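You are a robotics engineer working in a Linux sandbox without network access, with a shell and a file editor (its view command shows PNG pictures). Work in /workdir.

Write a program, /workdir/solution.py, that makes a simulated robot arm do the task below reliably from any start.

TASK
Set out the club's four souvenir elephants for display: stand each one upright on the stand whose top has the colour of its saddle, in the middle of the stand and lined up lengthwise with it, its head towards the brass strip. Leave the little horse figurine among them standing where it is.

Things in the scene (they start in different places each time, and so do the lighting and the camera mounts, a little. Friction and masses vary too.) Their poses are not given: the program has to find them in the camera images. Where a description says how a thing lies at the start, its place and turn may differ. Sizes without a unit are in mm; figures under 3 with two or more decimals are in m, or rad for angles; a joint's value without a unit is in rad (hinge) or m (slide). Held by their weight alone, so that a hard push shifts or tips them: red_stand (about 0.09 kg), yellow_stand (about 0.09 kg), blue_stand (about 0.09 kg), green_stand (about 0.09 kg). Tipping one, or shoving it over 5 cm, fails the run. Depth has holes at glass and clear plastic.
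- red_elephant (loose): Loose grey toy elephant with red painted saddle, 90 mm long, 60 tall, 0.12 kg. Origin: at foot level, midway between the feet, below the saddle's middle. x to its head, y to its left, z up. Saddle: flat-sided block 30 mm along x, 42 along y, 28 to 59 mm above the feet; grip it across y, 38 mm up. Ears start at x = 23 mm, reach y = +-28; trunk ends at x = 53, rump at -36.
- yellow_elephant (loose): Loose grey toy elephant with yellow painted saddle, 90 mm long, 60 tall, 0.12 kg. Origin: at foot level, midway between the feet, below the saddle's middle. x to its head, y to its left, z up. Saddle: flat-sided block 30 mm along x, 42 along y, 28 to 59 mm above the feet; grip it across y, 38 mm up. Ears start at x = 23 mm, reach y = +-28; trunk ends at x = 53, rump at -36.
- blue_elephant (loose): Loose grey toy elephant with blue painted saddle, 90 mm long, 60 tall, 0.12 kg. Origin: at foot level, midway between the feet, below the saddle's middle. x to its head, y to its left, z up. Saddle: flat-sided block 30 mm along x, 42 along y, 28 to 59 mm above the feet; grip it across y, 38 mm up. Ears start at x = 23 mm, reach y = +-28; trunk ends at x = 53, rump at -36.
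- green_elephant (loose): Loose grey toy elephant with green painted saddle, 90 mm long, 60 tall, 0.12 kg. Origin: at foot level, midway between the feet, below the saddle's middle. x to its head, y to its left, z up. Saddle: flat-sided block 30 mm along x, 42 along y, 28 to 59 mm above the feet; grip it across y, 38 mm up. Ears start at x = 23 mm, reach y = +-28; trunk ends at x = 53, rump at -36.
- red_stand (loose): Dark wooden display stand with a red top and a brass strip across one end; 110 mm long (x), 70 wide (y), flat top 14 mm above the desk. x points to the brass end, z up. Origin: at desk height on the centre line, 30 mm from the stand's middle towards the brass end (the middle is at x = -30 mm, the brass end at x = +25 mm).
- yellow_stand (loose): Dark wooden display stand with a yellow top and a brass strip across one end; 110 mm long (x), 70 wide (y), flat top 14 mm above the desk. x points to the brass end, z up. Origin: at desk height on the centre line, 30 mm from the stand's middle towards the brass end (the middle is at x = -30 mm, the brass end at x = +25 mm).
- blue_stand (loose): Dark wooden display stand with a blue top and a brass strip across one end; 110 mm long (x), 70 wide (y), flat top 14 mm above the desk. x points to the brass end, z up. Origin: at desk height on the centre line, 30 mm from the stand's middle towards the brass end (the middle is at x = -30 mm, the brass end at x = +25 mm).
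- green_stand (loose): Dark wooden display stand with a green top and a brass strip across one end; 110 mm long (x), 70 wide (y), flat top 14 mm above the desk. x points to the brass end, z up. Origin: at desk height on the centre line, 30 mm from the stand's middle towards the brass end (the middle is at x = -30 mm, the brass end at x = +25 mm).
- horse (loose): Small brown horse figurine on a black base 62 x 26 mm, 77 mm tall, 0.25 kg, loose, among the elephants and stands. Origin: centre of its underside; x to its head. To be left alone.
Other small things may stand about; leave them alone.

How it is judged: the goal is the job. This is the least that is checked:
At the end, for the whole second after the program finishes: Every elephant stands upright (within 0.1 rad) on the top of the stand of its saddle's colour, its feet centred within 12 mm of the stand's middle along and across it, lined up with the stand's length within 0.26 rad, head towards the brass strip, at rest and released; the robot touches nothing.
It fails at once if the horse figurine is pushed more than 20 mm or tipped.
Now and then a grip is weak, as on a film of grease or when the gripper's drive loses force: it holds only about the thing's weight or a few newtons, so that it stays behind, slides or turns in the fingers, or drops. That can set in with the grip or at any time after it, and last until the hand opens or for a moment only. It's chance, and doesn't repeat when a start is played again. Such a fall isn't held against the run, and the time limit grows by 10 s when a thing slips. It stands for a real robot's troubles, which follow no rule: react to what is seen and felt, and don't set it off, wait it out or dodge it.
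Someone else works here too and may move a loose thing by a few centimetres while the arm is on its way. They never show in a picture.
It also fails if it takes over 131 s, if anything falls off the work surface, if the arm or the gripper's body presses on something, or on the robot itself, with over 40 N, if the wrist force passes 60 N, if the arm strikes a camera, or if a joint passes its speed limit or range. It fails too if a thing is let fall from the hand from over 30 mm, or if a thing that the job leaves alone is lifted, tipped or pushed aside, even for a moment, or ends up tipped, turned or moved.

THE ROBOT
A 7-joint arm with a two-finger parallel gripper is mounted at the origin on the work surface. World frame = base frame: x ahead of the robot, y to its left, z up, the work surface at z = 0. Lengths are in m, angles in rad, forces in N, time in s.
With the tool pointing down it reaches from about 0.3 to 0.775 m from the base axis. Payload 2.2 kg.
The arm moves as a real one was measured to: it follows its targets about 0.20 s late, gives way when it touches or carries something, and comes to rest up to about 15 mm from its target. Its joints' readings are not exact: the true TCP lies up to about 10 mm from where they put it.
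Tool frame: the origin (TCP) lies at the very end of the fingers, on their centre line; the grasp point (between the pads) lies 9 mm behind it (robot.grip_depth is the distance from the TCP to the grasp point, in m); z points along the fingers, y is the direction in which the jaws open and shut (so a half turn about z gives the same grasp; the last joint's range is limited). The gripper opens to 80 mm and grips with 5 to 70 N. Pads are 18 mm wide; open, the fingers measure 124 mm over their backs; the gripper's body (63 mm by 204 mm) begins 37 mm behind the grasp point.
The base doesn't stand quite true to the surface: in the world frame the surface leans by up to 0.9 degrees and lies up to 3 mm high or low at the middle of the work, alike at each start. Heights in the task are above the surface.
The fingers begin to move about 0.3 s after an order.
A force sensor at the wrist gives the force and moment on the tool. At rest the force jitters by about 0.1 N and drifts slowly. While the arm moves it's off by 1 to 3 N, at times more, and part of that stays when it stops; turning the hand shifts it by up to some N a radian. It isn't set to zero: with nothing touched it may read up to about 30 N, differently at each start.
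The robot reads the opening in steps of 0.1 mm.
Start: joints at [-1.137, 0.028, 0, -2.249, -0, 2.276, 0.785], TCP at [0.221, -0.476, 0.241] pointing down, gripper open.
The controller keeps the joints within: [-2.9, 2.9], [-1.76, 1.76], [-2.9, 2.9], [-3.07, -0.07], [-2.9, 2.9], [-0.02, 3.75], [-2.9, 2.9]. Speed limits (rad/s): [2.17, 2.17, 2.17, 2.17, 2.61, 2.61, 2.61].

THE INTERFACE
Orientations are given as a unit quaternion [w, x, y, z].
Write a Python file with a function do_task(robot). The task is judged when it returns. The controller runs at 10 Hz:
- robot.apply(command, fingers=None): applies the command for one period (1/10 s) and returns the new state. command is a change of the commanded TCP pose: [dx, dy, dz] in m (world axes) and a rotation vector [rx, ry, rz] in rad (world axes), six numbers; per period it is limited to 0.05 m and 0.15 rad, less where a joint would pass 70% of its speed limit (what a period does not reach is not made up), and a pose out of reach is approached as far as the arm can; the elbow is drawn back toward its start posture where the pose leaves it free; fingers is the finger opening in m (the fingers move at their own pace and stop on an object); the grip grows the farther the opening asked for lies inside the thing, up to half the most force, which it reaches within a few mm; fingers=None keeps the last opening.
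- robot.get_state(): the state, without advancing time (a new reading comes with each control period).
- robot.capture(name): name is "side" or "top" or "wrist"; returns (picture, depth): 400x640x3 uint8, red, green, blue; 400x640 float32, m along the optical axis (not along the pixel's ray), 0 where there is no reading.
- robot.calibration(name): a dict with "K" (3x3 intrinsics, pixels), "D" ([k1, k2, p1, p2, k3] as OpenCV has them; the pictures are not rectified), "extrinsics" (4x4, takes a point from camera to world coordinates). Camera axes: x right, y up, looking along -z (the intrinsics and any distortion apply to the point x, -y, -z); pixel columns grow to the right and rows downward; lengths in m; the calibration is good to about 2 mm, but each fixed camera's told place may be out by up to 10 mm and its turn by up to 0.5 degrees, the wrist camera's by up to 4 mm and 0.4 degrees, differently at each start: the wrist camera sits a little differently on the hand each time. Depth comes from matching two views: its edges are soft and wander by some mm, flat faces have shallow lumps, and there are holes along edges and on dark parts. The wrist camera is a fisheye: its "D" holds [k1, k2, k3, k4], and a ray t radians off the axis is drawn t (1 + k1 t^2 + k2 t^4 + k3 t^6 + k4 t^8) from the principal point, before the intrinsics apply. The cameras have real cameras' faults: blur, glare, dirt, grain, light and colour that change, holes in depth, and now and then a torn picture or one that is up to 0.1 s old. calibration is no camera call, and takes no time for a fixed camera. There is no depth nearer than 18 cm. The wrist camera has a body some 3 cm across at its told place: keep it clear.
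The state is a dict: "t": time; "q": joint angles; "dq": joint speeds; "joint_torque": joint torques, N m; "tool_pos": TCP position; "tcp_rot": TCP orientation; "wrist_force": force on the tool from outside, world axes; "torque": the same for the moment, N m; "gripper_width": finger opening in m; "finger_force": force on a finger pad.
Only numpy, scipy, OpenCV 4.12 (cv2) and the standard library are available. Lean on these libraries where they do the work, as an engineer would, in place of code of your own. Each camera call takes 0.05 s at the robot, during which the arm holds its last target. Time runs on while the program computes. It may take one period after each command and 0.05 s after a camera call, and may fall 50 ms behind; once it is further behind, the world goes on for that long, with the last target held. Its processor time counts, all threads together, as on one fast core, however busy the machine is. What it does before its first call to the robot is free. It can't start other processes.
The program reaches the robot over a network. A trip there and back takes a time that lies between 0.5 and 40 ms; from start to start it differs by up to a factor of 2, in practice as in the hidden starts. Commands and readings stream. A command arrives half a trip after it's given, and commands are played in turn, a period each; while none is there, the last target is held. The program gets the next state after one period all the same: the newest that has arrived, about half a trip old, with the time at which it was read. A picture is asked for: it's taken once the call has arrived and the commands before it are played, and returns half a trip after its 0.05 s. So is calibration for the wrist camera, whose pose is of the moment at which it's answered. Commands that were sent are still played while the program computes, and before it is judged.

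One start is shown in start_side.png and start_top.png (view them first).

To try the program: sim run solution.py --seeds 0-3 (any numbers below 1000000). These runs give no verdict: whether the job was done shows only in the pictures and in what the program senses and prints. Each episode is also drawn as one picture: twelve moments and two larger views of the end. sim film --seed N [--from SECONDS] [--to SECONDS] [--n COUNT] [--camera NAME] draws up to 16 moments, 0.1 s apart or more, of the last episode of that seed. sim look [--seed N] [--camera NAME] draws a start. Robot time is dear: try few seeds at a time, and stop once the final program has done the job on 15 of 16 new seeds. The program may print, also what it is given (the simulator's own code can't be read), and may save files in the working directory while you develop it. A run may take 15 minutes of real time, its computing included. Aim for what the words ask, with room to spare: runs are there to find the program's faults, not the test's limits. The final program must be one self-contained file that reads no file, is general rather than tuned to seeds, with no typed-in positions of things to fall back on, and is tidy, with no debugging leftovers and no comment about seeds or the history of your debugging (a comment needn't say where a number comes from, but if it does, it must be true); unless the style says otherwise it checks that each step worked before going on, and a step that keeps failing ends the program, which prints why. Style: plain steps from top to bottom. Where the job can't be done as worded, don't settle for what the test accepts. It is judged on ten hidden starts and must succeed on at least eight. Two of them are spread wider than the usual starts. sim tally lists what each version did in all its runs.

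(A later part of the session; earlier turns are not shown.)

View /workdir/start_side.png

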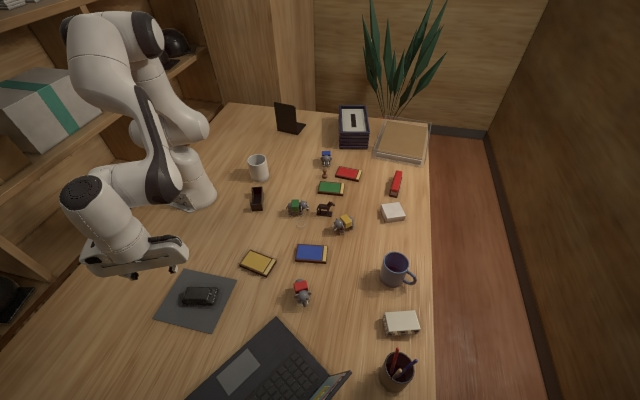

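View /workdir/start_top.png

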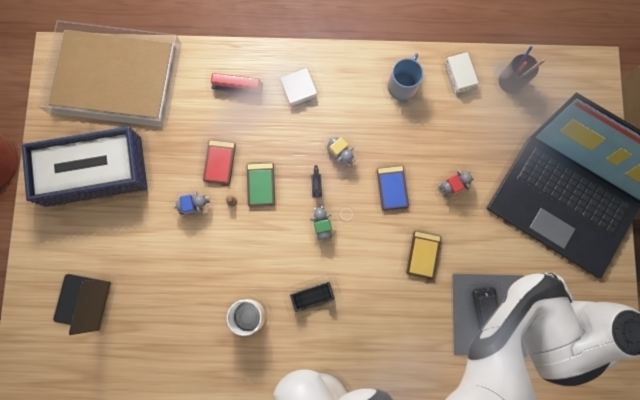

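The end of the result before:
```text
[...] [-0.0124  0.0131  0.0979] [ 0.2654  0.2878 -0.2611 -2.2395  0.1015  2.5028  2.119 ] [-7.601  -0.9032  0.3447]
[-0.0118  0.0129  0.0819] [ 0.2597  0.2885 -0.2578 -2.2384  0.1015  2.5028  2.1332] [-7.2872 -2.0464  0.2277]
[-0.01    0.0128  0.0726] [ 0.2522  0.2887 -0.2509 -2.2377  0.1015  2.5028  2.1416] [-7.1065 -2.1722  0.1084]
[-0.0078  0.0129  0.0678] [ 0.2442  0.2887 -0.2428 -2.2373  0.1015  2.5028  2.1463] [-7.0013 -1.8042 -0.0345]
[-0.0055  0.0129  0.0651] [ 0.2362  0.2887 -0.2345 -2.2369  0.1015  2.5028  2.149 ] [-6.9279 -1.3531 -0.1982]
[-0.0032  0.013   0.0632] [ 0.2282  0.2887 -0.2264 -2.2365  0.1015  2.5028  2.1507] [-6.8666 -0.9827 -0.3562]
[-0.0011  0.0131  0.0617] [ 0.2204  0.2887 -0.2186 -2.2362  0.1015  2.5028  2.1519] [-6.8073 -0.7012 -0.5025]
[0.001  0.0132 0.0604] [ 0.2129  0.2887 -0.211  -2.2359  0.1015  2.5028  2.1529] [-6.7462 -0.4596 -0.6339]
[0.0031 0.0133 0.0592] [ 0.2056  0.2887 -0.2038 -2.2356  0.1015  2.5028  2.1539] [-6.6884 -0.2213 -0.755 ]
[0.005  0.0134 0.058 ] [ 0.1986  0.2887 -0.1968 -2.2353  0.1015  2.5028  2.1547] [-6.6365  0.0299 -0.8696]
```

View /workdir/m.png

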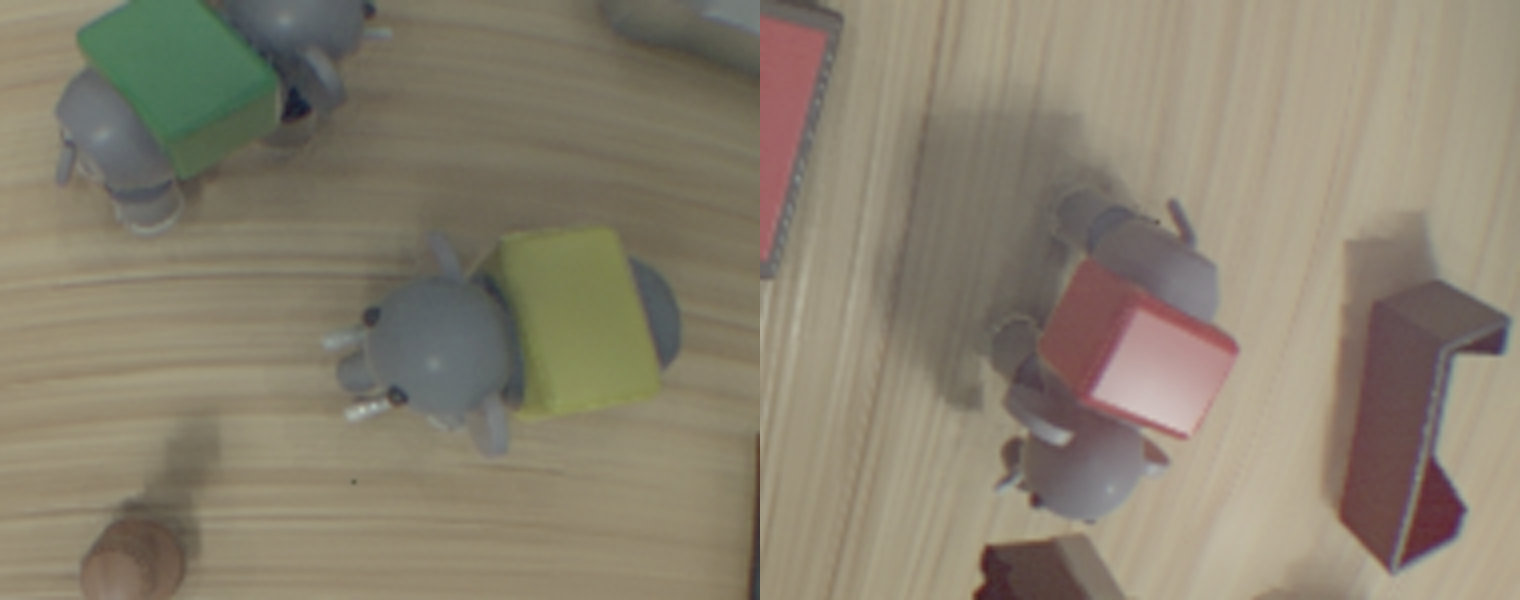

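```bash
cd /workdir; cat > v3.py <<'E'
import pickle,cv2,numpy as np,glob
np.set_printoptions(precision=2,suppress=True,linewidth=160)
T=[];ab=[]
for f in sorted(glob.glob('data/top_*')):
    sh,c=pickle.load(open(f,'rb')); im=np.median([s[0] for s in sh],0).astype(np.float32)
    crop=im[90:310,150:500]; wood=np.median(crop.reshape(-1,3),0); print(f,wood,wood/wood[1],[s[0].mean().round(1) for s in sh])
    n=crop/wood*np.array([170,135,100.])
    T.append(np.clip(n,0,255).astype(np.uint8)[...,::-1])
    l=np.log(cv2.GaussianBlur(n,(3,3),0)+4); 
    k=n.max(2)>70
    a=(l[...,0]-l[...,1])[k]; b=((l[...,0]+l[...,1])/2-l[...,2])[k]
    H=np.histogram2d(b,a,bins=(160,175),range=((-1.6,1.6),(-1.5,2.0)))[0]
    H=(np.clip(np.log1p(H)*60,0,255)).astype(np.uint8); H[80]=np.maximum(H[80],60);H[:,75]=np.maximum(H[:,75],60)
    ab.append(cv2.resize(H,None,fx=2,fy=2,interpolation=0))
g=lambda L:np.vstack([np.hstack(L[i:i+4]) for i in (0,4,8)])
cv2.imwrite('m.png',np.vstack([g(T),cv2.cvtColor(g(ab),cv2.COLOR_GRAY2BGR)]))
o=pickle.load(open('data/probe_0.pkl','rb'))
W=[s for s in o['shots'] if s[0]=='wrist']
out=[]
for s,(cx,cy) in ((W[3],(.52,.2)),(W[5],(.585,-.03)),(W[4],(.52,.2))):
    n,im,d,c,st=s;K=c['K'];E=c['extrinsics']
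    v,u=np.mgrid[:400,:640];uv=np.stack([u,v],-1).reshape(-1,1,2).astype(float)
    xy=cv2.fisheye.undistortPoints(uv,K,c['D']).reshape(400,640,2)
    P=np.stack([xy[...,0]*d,-xy[...,1]*d,-d],-1)@E[:3,:3].T+E[:3,3];P=P[(d>0)&(np.linalg.norm(xy,axis=2)<1)]
    k=abs(P[:,2])<.01;A=np.c_[P[:,:2],np.ones(len(P))]
    for t in (.006,.004,.003,.003):
        pl=np.linalg.lstsq(A[k],P[k,2],rcond=None)[0];k=abs(P[:,2]-A@pl)<t
    y,x=np.mgrid[-400:400,-400:400]*.00025;x+=cx;y=cy-y
    Q=np.stack([x,y,pl[0]*x+pl[1]*y+pl[2]+.014],-1);Q=(Q-E[:3,3])@E[:3,:3]*[1,-1,-1]
    px=cv2.fisheye.distortPoints((Q[...,:2]/Q[...,2:]).reshape(-1,1,2),K,c['D']).reshape(800,800,2).astype(np.float32)
    out.append(cv2.remap(im,px,None,cv2.INTER_CUBIC)[...,::-1])
cv2.imwrite('m2.png',(255*(np.hstack(out[:2])/255.)**.7).astype(np.uint8))
E
python3 v3.py
```

View /workdir/m.png

View /workdir/m2.png

```text
data/top_14ac32.pkl [223. 183. 141.] [1.22 1.   0.77] [np.float64(153.0), np.float64(154.1), np.float64(152.9)]
data/top_367b6d.pkl [246. 223. 180.] [1.1  1.   0.81] [np.float64(179.4), np.float64(179.3), np.float64(179.5)]
data/top_3dea17.pkl [236. 215. 180.] [1.1  1.   0.84] [np.float64(196.6), np.float64(198.6), np.float64(197.0)]
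data/top_638252.pkl [138. 108.  82.] [1.28 1.   0.76] [np.float64(83.6), np.float64(84.3), np.float64(83.6)]
data/top_729a07.pkl [204. 163. 117.] [1.25 1.   0.72] [np.float64(127.5), np.float64(129.7), np.float64(127.5)]
data/top_9d0838.pkl [41. 30. 20.] [1.37 1.   0.67] [np.float64(23.6), np.float64(22.6), np.float64(24.2)]
data/top_ba632d.pkl [164. 130.  96.] [1.26 1.   0.74] [np.float64(107.6), np.float64(109.9), np.float64(107.7)]
data/top_bdf322.pkl [130. 104.  71.] [1.25 1.   0.68] [np.float64(84.8), np.float64(82.9), np.float64(82.0)]
data/top_c70bfd.pkl [223. 183. 139.] [1.22 1.   0.76] [np.float64(140.7), np.float64(139.4), np.float64(142.1)]
data/top_cfd970.pkl [168. 152. 128.] [1.11 1.   0.84] [np.float64(124.5), np.float64(124.5), np.float64(125.0)]
data/top_eb3929.pkl [145. 119.  93.] [1.22 1.   0.78] [np.float64(103.5), np.float64(103.5), np.float64(104.0)]
data/top_fbaf90.pkl [215. 170. 128.] [1.26 1.   0.75] [np.float64(137.7), np.float64(137.7), np.float64(137.7)]
```

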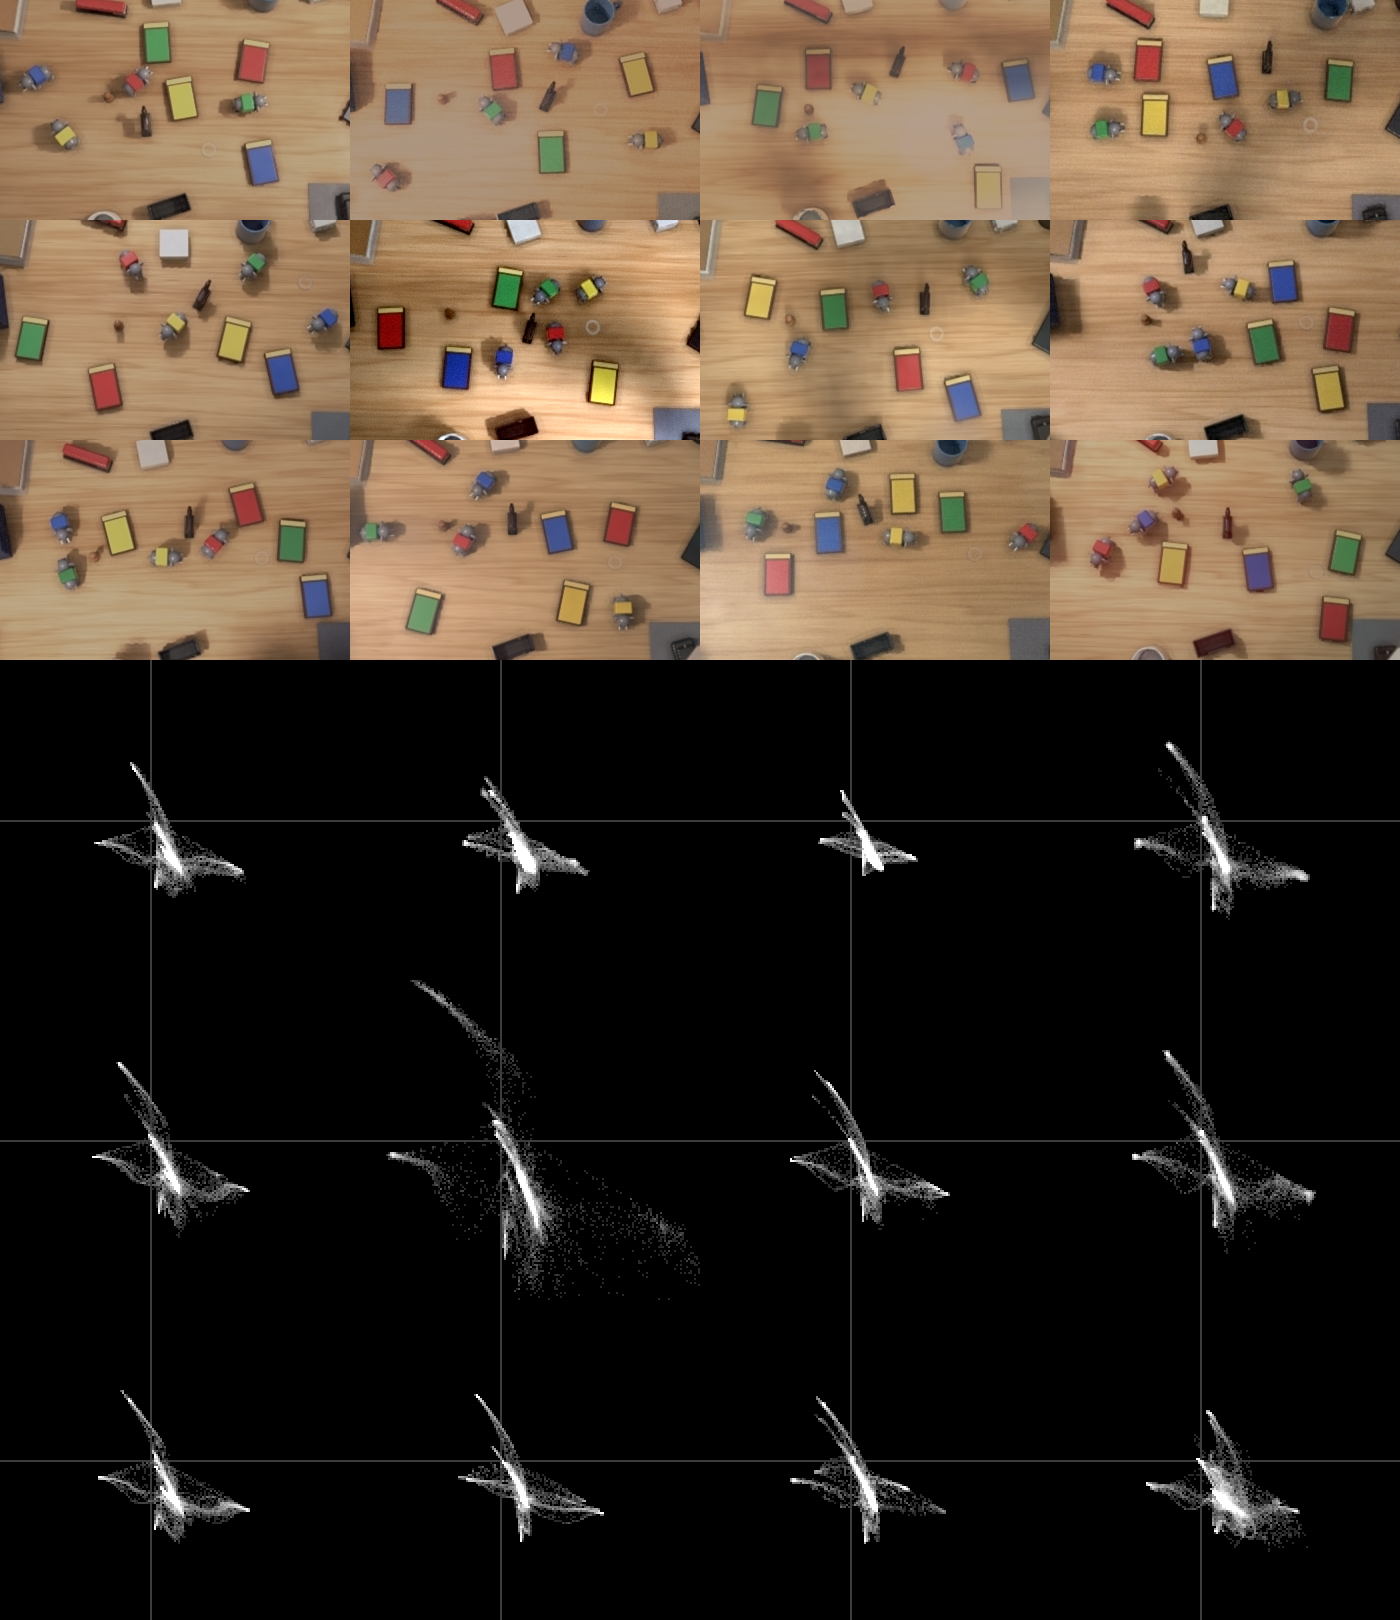

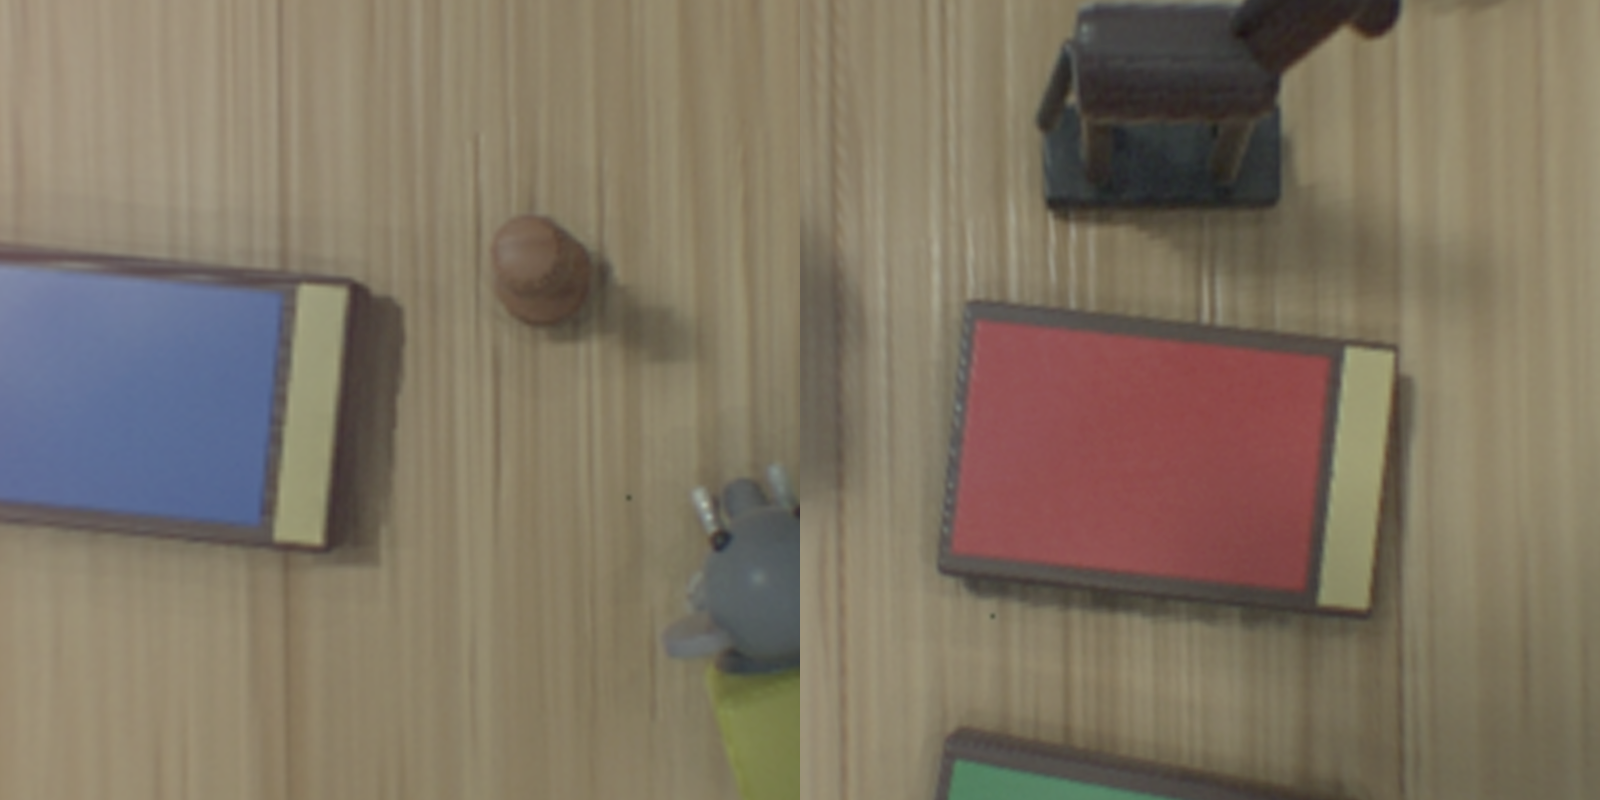

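```bash
cd /workdir; cat > part1.py <<'E'
"""Stand each souvenir elephant on the stand of its saddle's colour.

The top camera surveys the desk while the arm is parked. The wrist camera then
measures the elephant and the stand from close by, so that the errors of the
fixed camera and of the arm's readings do not enter the grip or the placing.
A flat pose is (x, y, yaw). Heights are above the desk as the camera sees it.
"""
from collections import namedtuple

import cv2
import numpy as np
from scipy import ndimage
from scipy.spatial.transform import Rotation

cv2.setNumThreads(1)

COLOURS = ("red", "yellow", "blue", "green")
SADDLE_TOP = 0.059
STAND_TOP = 0.014
WOOD = np.array([1.22, 1.0, 0.77])  # the desk's red, green and blue in neutral light
CELL = 0.0015                       # side of a map cell
MAP_CELLS = 160                     # side of a map

View = namedtuple("View", "picture calibration desk points")
Thing = namedtuple("Thing", "pose level contrast")  # level: height of what it stands on


# ---------------------------------------------------------------- geometry

def wrap(angle):
    return (angle + np.pi) % (2 * np.pi) - np.pi


def turn(yaw):
    return np.array([[np.cos(yaw), -np.sin(yaw)], [np.sin(yaw), np.cos(yaw)]])


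def grid(*axes):
    """All combinations of the values on the axes, one to a row."""
    return np.stack(np.meshgrid(*axes, indexing="ij"), -1).reshape(-1, len(axes))


def desk_z(desk, xy):
    return xy @ desk[:2] + desk[2]


# ---------------------------------------------------------------- pictures

def pixel_rays(calibration):
    """Every pixel's ray in camera axes, of unit depth; NaN far off the axis."""
    pixels = grid(np.arange(400.0), np.arange(640.0))[:, None, ::-1].copy()
    model = cv2.fisheye if len(calibration["D"]) == 4 else cv2
    xy = model.undistortPoints(pixels, calibration["K"], calibration["D"]).reshape(400, 640, 2)
    xy[np.linalg.norm(xy, axis=2) > 1.6] = np.nan
    return np.dstack([xy[..., 0], -xy[..., 1], -np.ones((400, 640))]).astype(np.float32)


def project(calibration, points):
    """The pixels at which world points are drawn."""
    pose = calibration["extrinsics"]
    local = (points - pose[:3, 3]) @ pose[:3, :3] * [1, -1, -1]
    K, D = calibration["K"], calibration["D"]
    if len(D) == 4:
        return cv2.fisheye.distortPoints((local[:, :2] / local[:, 2:])[:, None], K, D)[:, 0]
    return cv2.projectPoints(local, np.zeros(3), np.zeros(3), K, D)[0][:, 0]


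def fit_desk(points):
    """The desk's plane, z = a x + b y + c."""
    points = points[np.abs(points[:, 2]) < 0.035]
    terms = np.c_[points[:, :2], np.ones(len(points))]
    desk = np.array([0, 0, np.median(points[:, 2])])
    for band in (0.010, 0.006, 0.004, 0.003, 0.003):
        near = np.abs(points[:, 2] - terms @ desk) < band
        desk = np.linalg.lstsq(terms[near], points[near, 2], rcond=None)[0]
    return desk


def make_view(picture, depth, calibration, rays, desk=None):
    """Balance the colours on the desk's wood and give each pixel its x, y and height."""
    pose = calibration["extrinsics"].astype(np.float32)
    points = (rays * np.where(depth > 0, depth, np.nan)[..., None]) @ pose[:3, :3].T + pose[:3, 3]
    if desk is None:
        few = points[::4, ::4].reshape(-1, 3)
        desk = fit_desk(few[in_reach(few)])
    points[..., 2] -= desk_z(desk, points[..., :2])
    wood = np.median(picture[100:260:4, 160:480:4].reshape(-1, 3), axis=0)
    return View((picture * (WOOD / np.maximum(wood, 1))).astype(np.float32), calibration, desk, points)


def in_reach(points):
    radius = np.hypot(points[..., 0], points[..., 1])
    return (radius > 0.28) & (radius < 0.80) & (points[..., 0] > 0.2)


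def tint(picture, colour):
    """How strongly each pixel shows a colour: about 0 for grey, 0.3 or more for the paint."""
    red, green, blue = cv2.split(np.log(picture + 0.12))
    warm, sunny = red - green, (red + green) / 2 - blue
    if colour == "red":
        return warm - 0.4 * np.abs(sunny)
    if colour == "yellow":
        return sunny - 1.5 * np.abs(warm - 0.04)
    if colour == "blue":
        return -sunny
    return np.minimum(sunny, 0) - warm


def picture_map(view, centre, height):
    """The picture as seen from straight above, true for what lies at the given height."""
    steps = (np.arange(0, MAP_CELLS, 4) + 1.5 - MAP_CELLS / 2) * CELL
    xy = centre + grid(steps, steps)
    pixels = project(view.calibration, np.c_[xy, desk_z(view.desk, xy) + height])
    pixels = cv2.resize(pixels.reshape(len(steps), len(steps), 2).astype(np.float32), (MAP_CELLS, MAP_CELLS))
    return cv2.remap(view.picture, pixels, None, cv2.INTER_LINEAR, borderMode=cv2.BORDER_REPLICATE)


def points_near(view, centre, distance):
    points = view.points.reshape(-1, 3)
    return points[(np.abs(points[:, 0] - centre[0]) < distance) & (np.abs(points[:, 1] - centre[1]) < distance)]


def height_map(view, centre):
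    """The height in each map cell; a cell without a reading takes its nearest neighbour's."""
    points = points_near(view, centre, (MAP_CELLS / 2 - 1) * CELL)
    cells = np.rint((points[:, :2] - centre) / CELL + MAP_CELLS / 2).astype(int)
    heights = np.full((MAP_CELLS, MAP_CELLS), -1, np.float32)
    np.maximum.at(heights, tuple(cells.T), points[:, 2])
    nearest = ndimage.distance_transform_edt(heights == -1, return_distances=False, return_indices=True)
    return cv2.medianBlur(heights[tuple(nearest)], 3)


def sample(image, poses, template):
    """A map's values under a template's points, a row for each pose (taken from the map's centre)."""
    poses, template = poses.astype(np.float32), template.astype(np.float32)
    cos, sin = np.cos(poses[:, 2:]), np.sin(poses[:, 2:])
    rows = (poses[:, :1] + cos * template[:, 0] - sin * template[:, 1]) / CELL + MAP_CELLS / 2
    columns = (poses[:, 1:2] + sin * template[:, 0] + cos * template[:, 1]) / CELL + MAP_CELLS / 2
    return cv2.remap(image, columns, rows, cv2.INTER_LINEAR, borderMode=cv2.BORDER_REPLICATE)


def edge_steps(image, poses, middle, half_length, half_width, gap):
    """A map's mean fall across a rectangle's front, back, left and right edge, for each pose."""
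    along, across = np.linspace(-0.85, 0.85, 11) * half_length, np.linspace(-0.85, 0.85, 11) * half_width

    def outline(out):
        return np.vstack([grid([half_length + out, -half_length - out], across),
                          grid([half_width + out, -half_width - out], along)[:, ::-1]]) + [middle, 0]

    fall = sample(image, poses, outline(-gap)) - sample(image, poses, outline(gap))
    return fall.reshape(len(poses), 4, -1).mean(axis=2)


def best_pose(score, start, shift, swing, shifts=7, swings=7):
    """The best-scoring pose on a grid about the start."""
    steps = np.linspace(-shift, shift, shifts)
    poses = start + grid(steps, steps, np.linspace(-swing, swing, swings))
    return poses[np.argmax(score(poses))]


def painted_spots(view, colour, low, high, size, near):
    """The x, y and height of the strongest patches of a colour between two heights."""
    heights = view.points[..., 2]
    allowed = (heights > low) & (heights < high) & in_reach(view.points)
    if near is not None:
        allowed &= np.hypot(view.points[..., 0] - near[0], view.points[..., 1] - near[1]) < 0.09
    span = int(size * view.calibration["K"][0, 0] / view.calibration["extrinsics"][2, 3]) | 1
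    strength = cv2.blur(np.clip(tint(view.picture, colour), 0, 0.6) * allowed, (span, span)) * allowed
    spots = []
    while len(spots) < (5 if near is None else 1) and strength.max() > 0.02:
        row, column = np.unravel_index(strength.argmax(), strength.shape)
        spots.append(view.points[row, column].astype(float))
        cv2.circle(strength, (int(column), int(row)), 2 * span, 0, -1)
    return spots


# ---------------------------------------------------------------- elephants and stands

def elephant_relief():
    """Points on and around an upright elephant, with its height at each."""
    x, y = grid(np.arange(-0.048, 0.061, 0.004), np.arange(-0.032, 0.033, 0.004)).T

    def dome(centre, length, width, base, rise):
        inside = 1 - ((x - centre) / length) ** 2 - (y / width) ** 2
        return np.where(inside > 0, base + rise * np.sqrt(np.abs(inside)), 0)

    saddle = SADDLE_TOP * ((np.abs(x) < 0.015) & (np.abs(y) < 0.021))
    body, head = dome(-0.002, 0.034, 0.022, 0.036, 0.019), dome(0.033, 0.017, 0.017, 0.043, 0.017)
    ears, trunk = dome(0.026, 0.004, 0.028, 0.043, 0.012), dome(0.048, 0.006, 0.007, 0.030, 0.008)
    return np.c_[x, y, np.max([saddle, body, head, ears, trunk], axis=0)]


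RELIEF = elephant_relief()


def fit_saddle(view, colour, guess, level, shift):
    """Refine an elephant's pose on its saddle's outline; also the contrast at its four edges."""
    paint = tint(picture_map(view, guess[:2], level + SADDLE_TOP - 0.002), colour)
    # The end that faces the camera shows its painted face too, so its edge counts for little.
    camera = view.calibration["extrinsics"][:3, 3]
    ahead = ((camera[:2] - guess[:2]) @ turn(guess[2]))[0] / camera[2]
    weights = np.array([0.2 if ahead > 0.15 else 1, 0.2 if ahead < -0.15 else 1, 1, 1])

    def score(gap):
        return lambda poses: edge_steps(paint, poses, 0, 0.015, 0.021, gap) @ weights

    pose = best_pose(score(0.004), np.array([0, 0, guess[2]]), shift, 0.2, 11, 5)
    pose = best_pose(score(0.002), pose, 0.003, 0.09)
    pose = best_pose(score(0.002), pose, 0.001, 0.03)
    return pose + [*guess[:2], 0], edge_steps(paint, pose[None], 0, 0.015, 0.021, 0.005)[0]


def find_elephant(view, colour, near=None):
    """The upright elephant with a saddle of this colour, or None."""
    found = []
    for spot in painted_spots(view, colour, 0.048, 0.085, 0.024, near):
        centre = spot[:2]
        top = np.median(points_near(view, centre, 0.008)[:, 2])
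        level = STAND_TOP if top > SADDLE_TOP + STAND_TOP / 2 else 0.0
        heights = np.clip(height_map(view, centre) - level, 0, 0.065)
        paint = tint(picture_map(view, centre, top - 0.008), colour)

        def misfit(poses):
            return np.abs(sample(heights, poses, RELIEF) - RELIEF[:, 2].astype(np.float32)).mean(axis=1)

        def score(poses):
            ends = edge_steps(paint, poses, 0, 0.016, 0.017, 0.006)[:, :2].mean(axis=1)
            return 0.01 * ends - misfit(poses)

        pose = best_pose(score, np.zeros(3), 0.012, np.pi, 7, 25)
        pose = best_pose(score, pose, 0.003, 0.15, 5, 7)
        error = misfit(pose[None])[0]
        pose, edges = fit_saddle(view, colour, pose + [*centre, 0], level, 0.008)
        DEBUG.append(('E', colour, pose, round(top, 3), round(error, 4), edges))
        if error < 0.014 and edges[:2].min() > 0.03:
            found.append(Thing(pose, level, edges[:2].mean()))
    return max(found, key=lambda thing: thing.contrast, default=None)


def fit_stand(view, colour, centre, yaw, shift, swing):
    """The pose of a stand's middle from its markings; also the contrast at its panel's edges."""
    picture = picture_map(view, centre, STAND_TOP)
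    light = np.log(picture.max(axis=2) + 0.12)
    paint = tint(picture, colour)
    marks = paint + 0.5 * light

    def score(gap):
        def marked(poses):
            panel = edge_steps(marks, poses, -0.007, 0.045, 0.030, gap)
            brass = edge_steps(light, poses, 0.048, 0.006, 0.033, gap)
            return panel.sum(axis=1) + 0.25 * brass.sum(axis=1)
        return marked

    pose = best_pose(score(0.004), np.array([0, 0, yaw]), shift, swing, int(shift / 0.002) + 1, int(swing / 0.05) + 1)
    pose = best_pose(score(0.002), pose, 0.003, 0.06)
    pose = best_pose(score(0.002), pose, 0.001, 0.02)
    return pose + [*centre, 0], edge_steps(paint, pose[None], -0.007, 0.045, 0.030, 0.005)[0], score(0.002)(pose[None])[0]


def find_stand(view, colour, near=None):
    """The stand with a top of this colour, or None."""
    found = []
    slab = grid(np.arange(-0.060, 0.061, 0.008), np.arange(-0.044, 0.045, 0.008))
    inside = (np.abs(slab) < [0.055, 0.035]).all(axis=1)
    for spot in painted_spots(view, colour, 0.008, 0.021, 0.05, near)[:3]:
        centre = spot[:2]
        raised = np.clip(height_map(view, centre) / STAND_TOP, 0, 1)

        def shape(poses):
            values = sample(raised, poses, slab)
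            return values[:, inside].mean(axis=1) - values[:, ~inside].mean(axis=1)

        rough = best_pose(shape, np.zeros(3), 0.042, np.pi / 2, 13, 17)
        rough = best_pose(shape, rough, 0.006, 0.12)
        match = shape(rough[None])[0]
        if match < 0.4:
            continue
        fits = [fit_stand(view, colour, centre + rough[:2], rough[2] + flip, 0.006, 0.15) for flip in (0, np.pi)]
        pose, edges, _ = max(fits, key=lambda fit: fit[2])
        DEBUG.append(('S', colour, pose, round(match, 2), [round(f[2], 2) for f in fits], edges))
        if np.median(edges) > 0.05:
            found.append(Thing(np.r_[pose[:2], wrap(pose[2])], 0.0, np.median(edges)))
    return max(found, key=lambda thing: thing.contrast, default=None)

DEBUG=[]
E
cat > t1.py <<'E'
import pickle,cv2,numpy as np,glob,time,sys
import part1 as S
np.set_printoptions(precision=3,suppress=True,linewidth=160)
def draw(img,view,pose,hl,hw,h,col,sc=1,off=(0,0)):
    p=np.array([[0,0],[hl+.02,0],[hl,0],[hl,hw],[-hl,hw],[-hl,-hw],[hl,-hw],[hl,0]])@S.turn(pose[2]).T+pose[:2]
    px=S.project(view.calibration,np.c_[p,S.desk_z(view.desk,p)+h])
    cv2.polylines(img,[(((px-off+.5)*sc-.5)*16).astype(np.int32)],False,col,1,cv2.LINE_AA,4)
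def show(view,sc,box):
    x0,y0,x1,y1=box
    return cv2.resize(np.clip(view.picture[y0:y1,x0:x1,::-1]*130,0,255).astype(np.uint8),None,fx=sc,fy=sc,interpolation=cv2.INTER_CUBIC)
if __name__=='__main__':
  T=[]
  for f in sorted(glob.glob('data/top_*')):
    sh,c=pickle.load(open(f,'rb')); im=np.median([s[0] for s in sh],0); d=np.median([s[1] for s in sh],0)
    rays=S.pixel_rays(c);t=time.process_time()
    v=S.make_view(im,d,c,rays); img=show(v,1.8,(150,90,500,310));S.DEBUG.clear()
    for col in S.COLOURS:
        e=S.find_elephant(v,col); s=S.find_stand(v,col)
        if e: draw(img,v,e.pose,.015,.021,.059+e.level,(255,255,255),1.8,(150,90))
        if s: draw(img,v,s.pose,.055,.035,.014,(255,255,255),1.8,(150,90))
        if not(e and s): print('MISSING',col)
    print(f,time.process_time()-t);T.append(img)
    if len(T) in (3,6,12):
        for x in S.DEBUG: print('  ',*x)
  cv2.imwrite('m.png',np.vstack([np.hstack(T[i:i+3]) for i in range(0,12,3)]))
E
python3 t1.py
```

View /workdir/m.png

```text
data/top_14ac32.pkl 0.835985403
data/top_367b6d.pkl 0.702692281
data/top_3dea17.pkl 0.7233103769999998
   E red [ 0.576 -0.219  1.269] 0.058 0.0068 [0.252 0.259 0.193 0.203]
   E red [ 0.753  0.191 -1.663] 0.044 0.0133 [0.017 0.029 0.186 0.145]
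   E red [ 0.224  0.557 -0.26 ] 0.079 0.0184 [ 0.001  0.001  0.043 -0.002]
   E red [0.242 0.558 1.329] 0.072 0.0149 [ 0.041 -0.002  0.001  0.009]
   E red [ 0.422 -0.192 -2.81 ] 0.06 0.0079 [ 0.129 -0.009  0.016  0.032]
   S red [0.594 0.171 0.027] 0.64 [np.float32(0.72), np.float32(0.3)] [0.266 0.21  0.194 0.206]
   S red [0.778 0.183 1.051] 0.65 [np.float32(0.39), np.float32(0.33)] [0.005 0.094 0.205 0.009]
   E yellow [0.521 0.037 1.177] 0.058 0.0062 [0.202 0.163 0.124 0.168]
   E yellow [ 0.517  0.536 -0.018] 0.082 0.0294 [-0.003  0.16   0.     0.024]
   E yellow [ 0.428  0.201 -1.771] 0.059 0.0075 [ 0.256 -0.027  0.03   0.008]
   E yellow [ 0.595 -0.194 -2.004] 0.055 0.0088 [ 0.284 -0.005 -0.01  -0.005]
   E yellow [ 0.783 -0.16  -1.784] 0.043 0.0127 [ 0.063 -0.04   0.093 -0.001]
   S yellow [ 0.281 -0.269 -0.013] 0.59 [np.float32(0.67), np.float32(0.57)] [0.086 0.076 0.167 0.129]
   S yellow [0.5   0.313 2.902] 0.72 [np.float32(-0.18), np.float32(0.01)] [-0.024  0.083 -0.161  0.022]
   E blue [ 0.396 -0.205  0.362] 0.058 0.0068 [0.16 0.13 0.18 0.2 ]
   E blue [0.513 0.465 1.774] 0.05 0.0216 [0.044 0.196 0.232 0.003]
   E blue [0.617 0.491 0.864] 0.052 0.0266 [0.035 0.042 0.074 0.289]
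   E blue [0.475 0.622 0.252] 0.058 0.0299 [ 0.163  0.231 -0.001  0.008]
   E blue [0.492 0.537 0.162] 0.061 0.0297 [ 0.162  0.237 -0.001  0.003]
   S blue [ 0.561 -0.358  0.15 ] 0.7 [np.float32(0.9), np.float32(0.38)] [0.417 0.282 0.29  0.3  ]
   S blue [ 0.503 -0.475 -0.599] 0.47 [np.float32(0.06), np.float32(0.05)] [0.    0.113 0.096 0.001]
   E green [0.423 0.174 1.783] 0.061 0.0062 [0.212 0.234 0.301 0.288]
   S green [ 0.495  0.305 -0.11 ] 0.72 [np.float32(0.94), np.float32(0.44)] [0.278 0.291 0.308 0.273]
data/top_638252.pkl 0.8080591319999999
data/top_729a07.pkl 0.7502157589999996
data/top_9d0838.pkl 0.7580866349999997
   E red [ 0.498 -0.077 -3.03 ] 0.059 0.0069 [0.395 0.74  0.706 0.746]
   E red [ 0.507 -0.022 -0.23 ] 0.051 0.0137 [ 0.118  0.008  0.416 -0.027]
   E red [0.262 0.535 1.449] 0.081 0.014 [ 0.088  0.022 -0.016  0.189]
   E red [0.221 0.552 1.229] 0.09 0.0194 [ 0.129 -0.032  0.03   0.015]
   E red [ 0.408  0.07  -0.522] 0.052 0.007 [ 0.482  0.033  0.046 -0.096]
   S red [0.508 0.355 0.033] 0.71 [np.float32(2.75), np.float32(1.29)] [1.132 0.948 1.058 0.225]
   S red [ 0.492 -0.495  0.982] 0.45 [np.float32(0.22), np.float32(0.06)] [-0.006  0.149  0.007  0.047]
   S red [ 0.522 -0.489 -0.739] 0.49 [np.float32(0.17), np.float32(0.03)] [-0.046 -0.007  0.028 -0.006]
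   E yellow [ 0.623 -0.164 -1.017] 0.06 0.0069 [0.824 0.042 0.549 0.192]
   E yellow [0.252 0.528 0.827] 0.091 0.016 [ 0.061  0.223 -0.002  0.172]
   E yellow [0.257 0.538 1.219] 0.047 0.0159 [-0.032 -0.041  0.015 -0.121]
   E yellow [ 0.536  0.009 -3.15 ] 0.066 0.0173 [0.142 0.039 0.344 0.035]
   S yellow [ 0.38  -0.203 -0.126] 0.76 [np.float32(2.15), np.float32(1.6)] [ 0.527 -0.242  0.453 -0.179]
   S yellow [0.629 0.055 3.035] 0.67 [np.float32(-0.34), np.float32(0.27)] [ 0.054  0.171 -0.734  0.426]
   S yellow [0.415 0.189 3.022] 0.62 [np.float32(0.11), np.float32(0.15)] [-0.102  0.216 -0.166  0.029]
   E blue [0.433 0.054 3.09 ] 0.057 0.0057 [0.7   0.78  0.916 1.106]
   E blue [0.631 0.477 1.653] 0.053 0.0295 [0.574 0.61  0.052 0.338]
   E blue [0.582 0.465 1.803] 0.053 0.0307 [ 0.637  0.632 -0.045  0.095]
   E blue [ 0.471 -0.085  0.682] 0.061 0.0086 [0.426 0.324 0.345 0.118]
   E blue [ 0.605 -0.052 -0.805] 0.058 0.0083 [-0.018  0.007  0.289  0.516]
   S blue [ 0.408  0.175 -0.06 ] 0.74 [np.float32(3.8), np.float32(2.19)] [1.222 1.025 1.355 1.149]
   E green [ 0.615 -0.058  2.356] 0.06 0.0066 [0.722 0.627 0.685 0.709]
   S green [ 0.623  0.049 -0.15 ] 0.69 [np.float32(3.51), np.float32(1.99)] [0.596 0.862 0.91  0.887]
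data/top_ba632d.pkl 0.9823425019999998
data/top_bdf322.pkl 0.8237317499999994
data/top_c70bfd.pkl 0.7884201090000005
data/top_cfd970.pkl 0.7815949270000004
data/top_eb3929.pkl 0.6871763820000005
data/top_fbaf90.pkl 0.7846399809999998
   E red [0.485 0.305 2.618] 0.058 0.0067 [0.316 0.262 0.253 0.335]
   E red [ 0.56  -0.003 -0.13 ] 0.052 0.0125 [0.091 0.013 0.006 0.288]
   E red [ 0.55   0.221 -1.087] 0.06 0.0082 [0.226 0.02  0.031 0.059]
   E red [0.261 0.549 1.439] 0.076 0.0147 [-0.027  0.004  0.017  0.194]
   E red [0.69  0.138 2.206] 0.059 0.0087 [0.183 0.083 0.043 0.032]
   S red [ 0.317 -0.292 -0.096] 0.58 [np.float32(1.31), np.float32(0.58)] [0.495 0.386 0.328 0.352]
   S red [0.811 0.206 4.31 ] 0.55 [np.float32(0.19), np.float32(0.2)] [ 0.138 -0.001  0.008  0.308]
   S red [ 0.441 -0.089  0.046] 0.75 [np.float32(0.08), np.float32(0.01)] [-0.161 -0.006  0.123 -0.261]
   E yellow [ 0.671  0.161 -1.007] 0.06 0.0077 [0.391 0.354 0.145 0.288]
   E yellow [ 0.504  0.51  -1.439] 0.053 0.0273 [ 0.011 -0.     0.062  0.004]
   E yellow [ 0.568  0.554 -2.95 ] 0.086 0.0424 [0.152 0.217 0.194 0.004]
   E yellow [0.49  0.585 1.703] 0.05 0.0293 [ 0.024 -0.014  0.025  0.064]
   E yellow [0.192 0.555 2.404] 0.08 0.019 [0.013 0.    0.004 0.084]
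   S yellow [ 0.455  0.127 -0.087] 0.71 [np.float32(1.13), np.float32(0.73)] [0.104 0.286 0.278 0.393]
   S yellow [ 0.494 -0.319  2.939] 0.74 [np.float32(-0.05), np.float32(0.13)] [-0.036  0.102 -0.555 -0.038]
   S yellow [ 0.32  -0.291  3.046] 0.56 [np.float32(-0.04), np.float32(0.08)] [-0.019  0.096 -0.399 -0.421]
   E blue [0.562 0.197 2.194] 0.059 0.007 [0.304 0.322 0.471 0.404]
   E blue [ 0.758 -0.192 -2.104] 0.054 0.0127 [0.025 0.145 0.056 0.149]
   S blue [ 0.443 -0.095  0.136] 0.75 [np.float32(1.49), np.float32(0.69)] [0.555 0.585 0.536 0.577]
   S blue [ 0.487 -0.491  4.2  ] 0.48 [np.float32(0.29), np.float32(0.45)] [0.001 0.275 0.    0.296]
   S blue [ 0.366 -0.689  4.17 ] 0.44 [np.float32(0.35), np.float32(0.41)] [ 0.23   0.002 -0.001  0.293]
   E green [ 0.657 -0.205  0.452] 0.057 0.0071 [0.337 0.318 0.337 0.353]
   S green [ 0.49  -0.322 -0.203] 0.72 [np.float32(1.69), np.float32(0.9)] [0.361 0.406 0.457 0.464]
```

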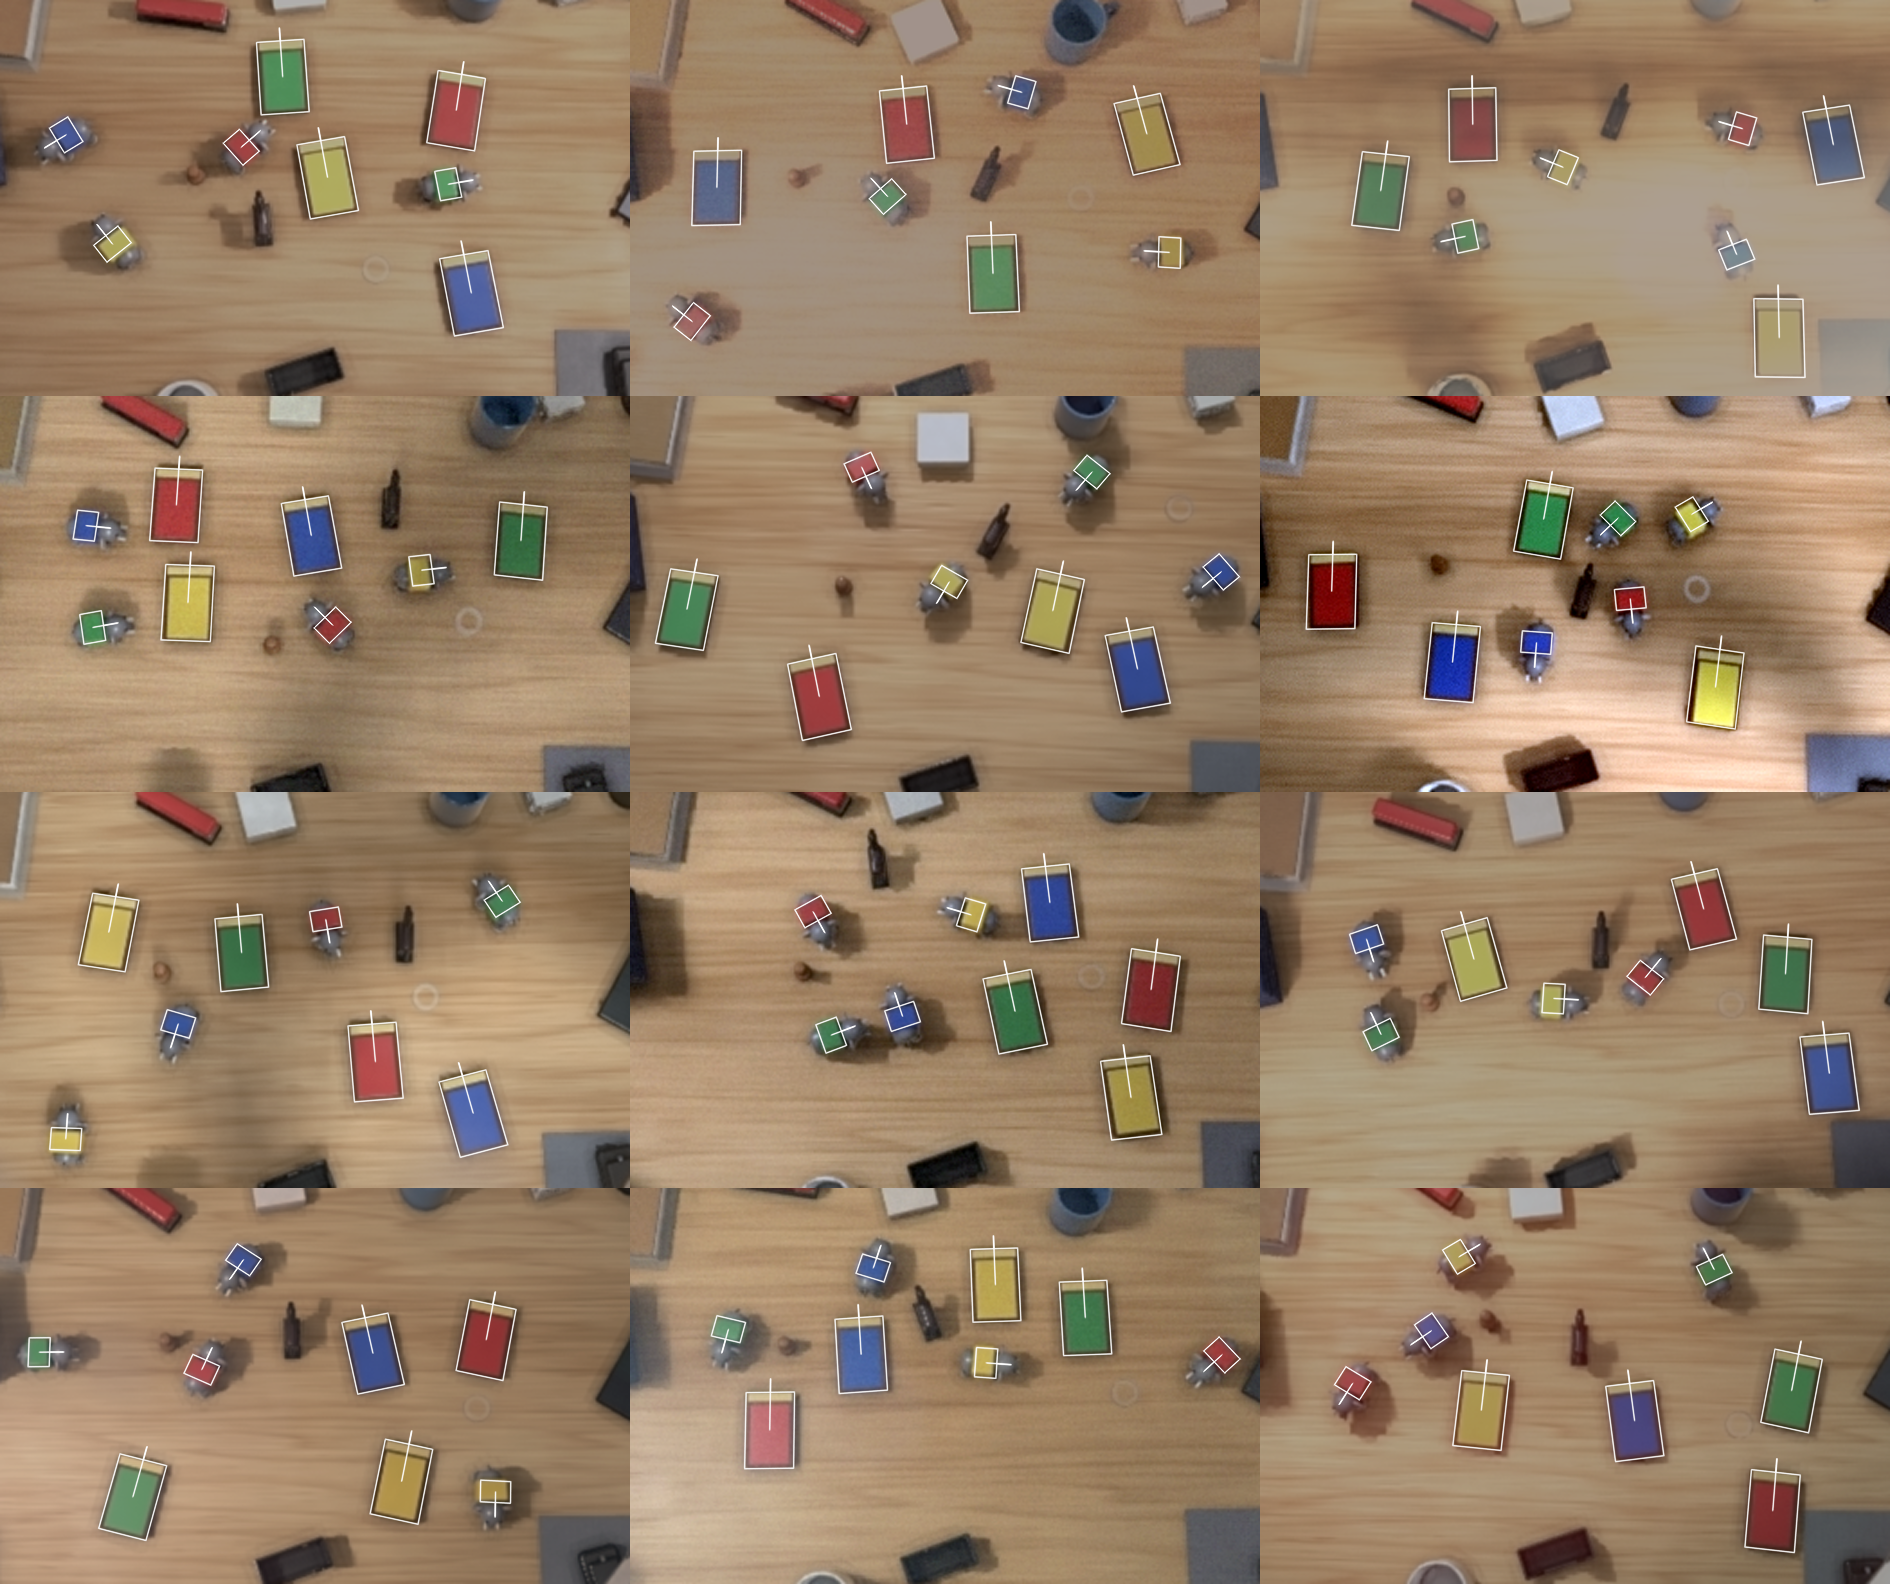

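```bash
cd /workdir; cat > t2.py <<'E'
import pickle,cv2,numpy as np,glob,time,sys
import part1 as S
np.set_printoptions(precision=0,suppress=True,linewidth=160)
def clear(v,pose,level,h,op,own,side):
    P=S.points_near(v,pose,.17);P=P[P[:,2]>.022];L=(P[:,:2]-pose[:2])@S.turn(pose[2])
    if own:
        k=(L[:,0]>-.046)&(L[:,0]<.062)&(abs(L[:,1])<.034)&(P[:,2]<.07);L=L[~k];P=P[~k]
    z=level+h-.0088;out=[]
    for cx,hx,hy,b in ((0,.011,op/2+.016,0),(0,.011,op/2+.022,.018),(0,.032,.102,.046),(side*.075,.018,.018,.075)):
        d=np.c_[abs(L[:,0]-cx)-hx,abs(L[:,1])-hy,z+b-P[:,2]]
        s=np.linalg.norm(np.maximum(d,0),axis=1)+np.minimum(d.max(1),0)
        out.append(np.sort(s)[1] if len(s)>1 else .099)
    return np.array(out)*1000
for f in sorted(glob.glob('data/top_*')):
    sh,c=pickle.load(open(f,'rb')); im=np.median([s[0] for s in sh],0); d=np.median([s[1] for s in sh],0)
    v=S.make_view(im,d,c,S.pixel_rays(c))
    for col in S.COLOURS:
        e=S.find_elephant(v,col); s=S.find_stand(v,col)
        a=clear(v,e.pose,0,.038,.062,1,1);b=clear(v,e.pose,0,.05,.062,1,1);p=clear(v,s.pose,.014,.038,.056,0,1)
        if min(a.min(),p.min())<15: print(f,col,a,b,p,'r=%.2f'%np.hypot(*e.pose[:2]))
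def dv(d,a,b):
    v=cv2.applyColorMap(np.clip((np.nan_to_num(d)-a)/(b-a)*255,0,255).astype(np.uint8),cv2.COLORMAP_TURBO); v[np.isnan(d)]=0; return v
H=v.points[...,2]
for n,(u,w) in dict(tissue=(85,170),mug=(407,88),cup=(250,312),horse=(327,170),pawn=(278,165),pens=(518,68),stapler=(240,82)).items(): print(n,np.nanpercentile(H[w-18:w+18,u-12:u+12],[97,100])*1000)
E
python3 t2.py
```

```text
data/top_14ac32.pkl red [ 15.  20.   9. 107.] [ 21.  24.  21. 116.] [74. 80. 75. 59.] r=0.58
data/top_14ac32.pkl blue [-1. 17. 33. 14.] [11. 29. 34. 21.] [107. 104.  64.  74.] r=0.69
data/top_367b6d.pkl blue [ 4. 22. -3. 85.] [16. 34.  8. 95.] [ 63.  64.  15. 107.] r=0.69
data/top_3dea17.pkl yellow [ 48.  45.  22. 102.] [ 49.  47.  33. 110.] [  2.  -1. -32.  68.] r=0.52
data/top_3dea17.pkl green [12. 10. 32. 91.] [14. 19. 44. 99.] [ 20.  38.  40. 113.] r=0.46
data/top_729a07.pkl yellow [ 5. 19. 47. 89.] [ 14.  31.  59. 100.] [84. 82. 48. 93.] r=0.53
data/top_729a07.pkl green [28. 27.  5. 65.] [28. 27. 10. 72.] [ 24.  20. -12.  60.] r=0.72
data/top_9d0838.pkl red [ 8.  6.  7. 91.] [11. 11. 16. 98.] [ 20.  38. -10.  85.] r=0.50
data/top_ba632d.pkl red [ 61.  57.  13. 104.] [ 61.  59.  20. 111.] [132. 134. 114.  97.] r=0.62
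data/top_ba632d.pkl yellow [ 7. 25. 53. 96.] [ 19.  37.  65. 107.] [ 48.  53.  49. 129.] r=0.47
data/top_bdf322.pkl yellow [-0. 18. 46. 73.] [12. 30. 53. 82.] [ 76.  73.  33. 111.] r=0.61
data/top_bdf322.pkl blue [ 8.  5. 11. 78.] [10.  9. 23. 86.] [40. 41. 28. 89.] r=0.47
data/top_c70bfd.pkl red [18. 14.  8. 93.] [19. 18. 20. 99.] [56. 58. 46. 75.] r=0.52
data/top_cfd970.pkl yellow [53. 49.  8. 13.] [53. 49.  8. 13.] [ 22.  39.  29. 115.] r=0.43
data/top_cfd970.pkl blue [38. 35. 10. 60.] [39. 37. 22. 70.] [ 63.  62.  38. 105.] r=0.69
data/top_eb3929.pkl blue [19. 19.  8. 73.] [22. 22. 20. 85.] [53. 50. 35. 59.] r=0.69
data/top_fbaf90.pkl red [ 69.  71.  41. 125.] [ 70.  73.  42. 126.] [  7.   4. -27.  78.] r=0.57
data/top_fbaf90.pkl yellow [ 2. 20. 26. 75.] [14. 32. 38. 87.] [75. 75. 52. 74.] r=0.69
tissue [90. 93.]
mug [80. 85.]
cup [73. 82.]
horse [56. 68.]
pawn [30. 46.]
pens [102. 125.]
stapler [46. 49.]
```

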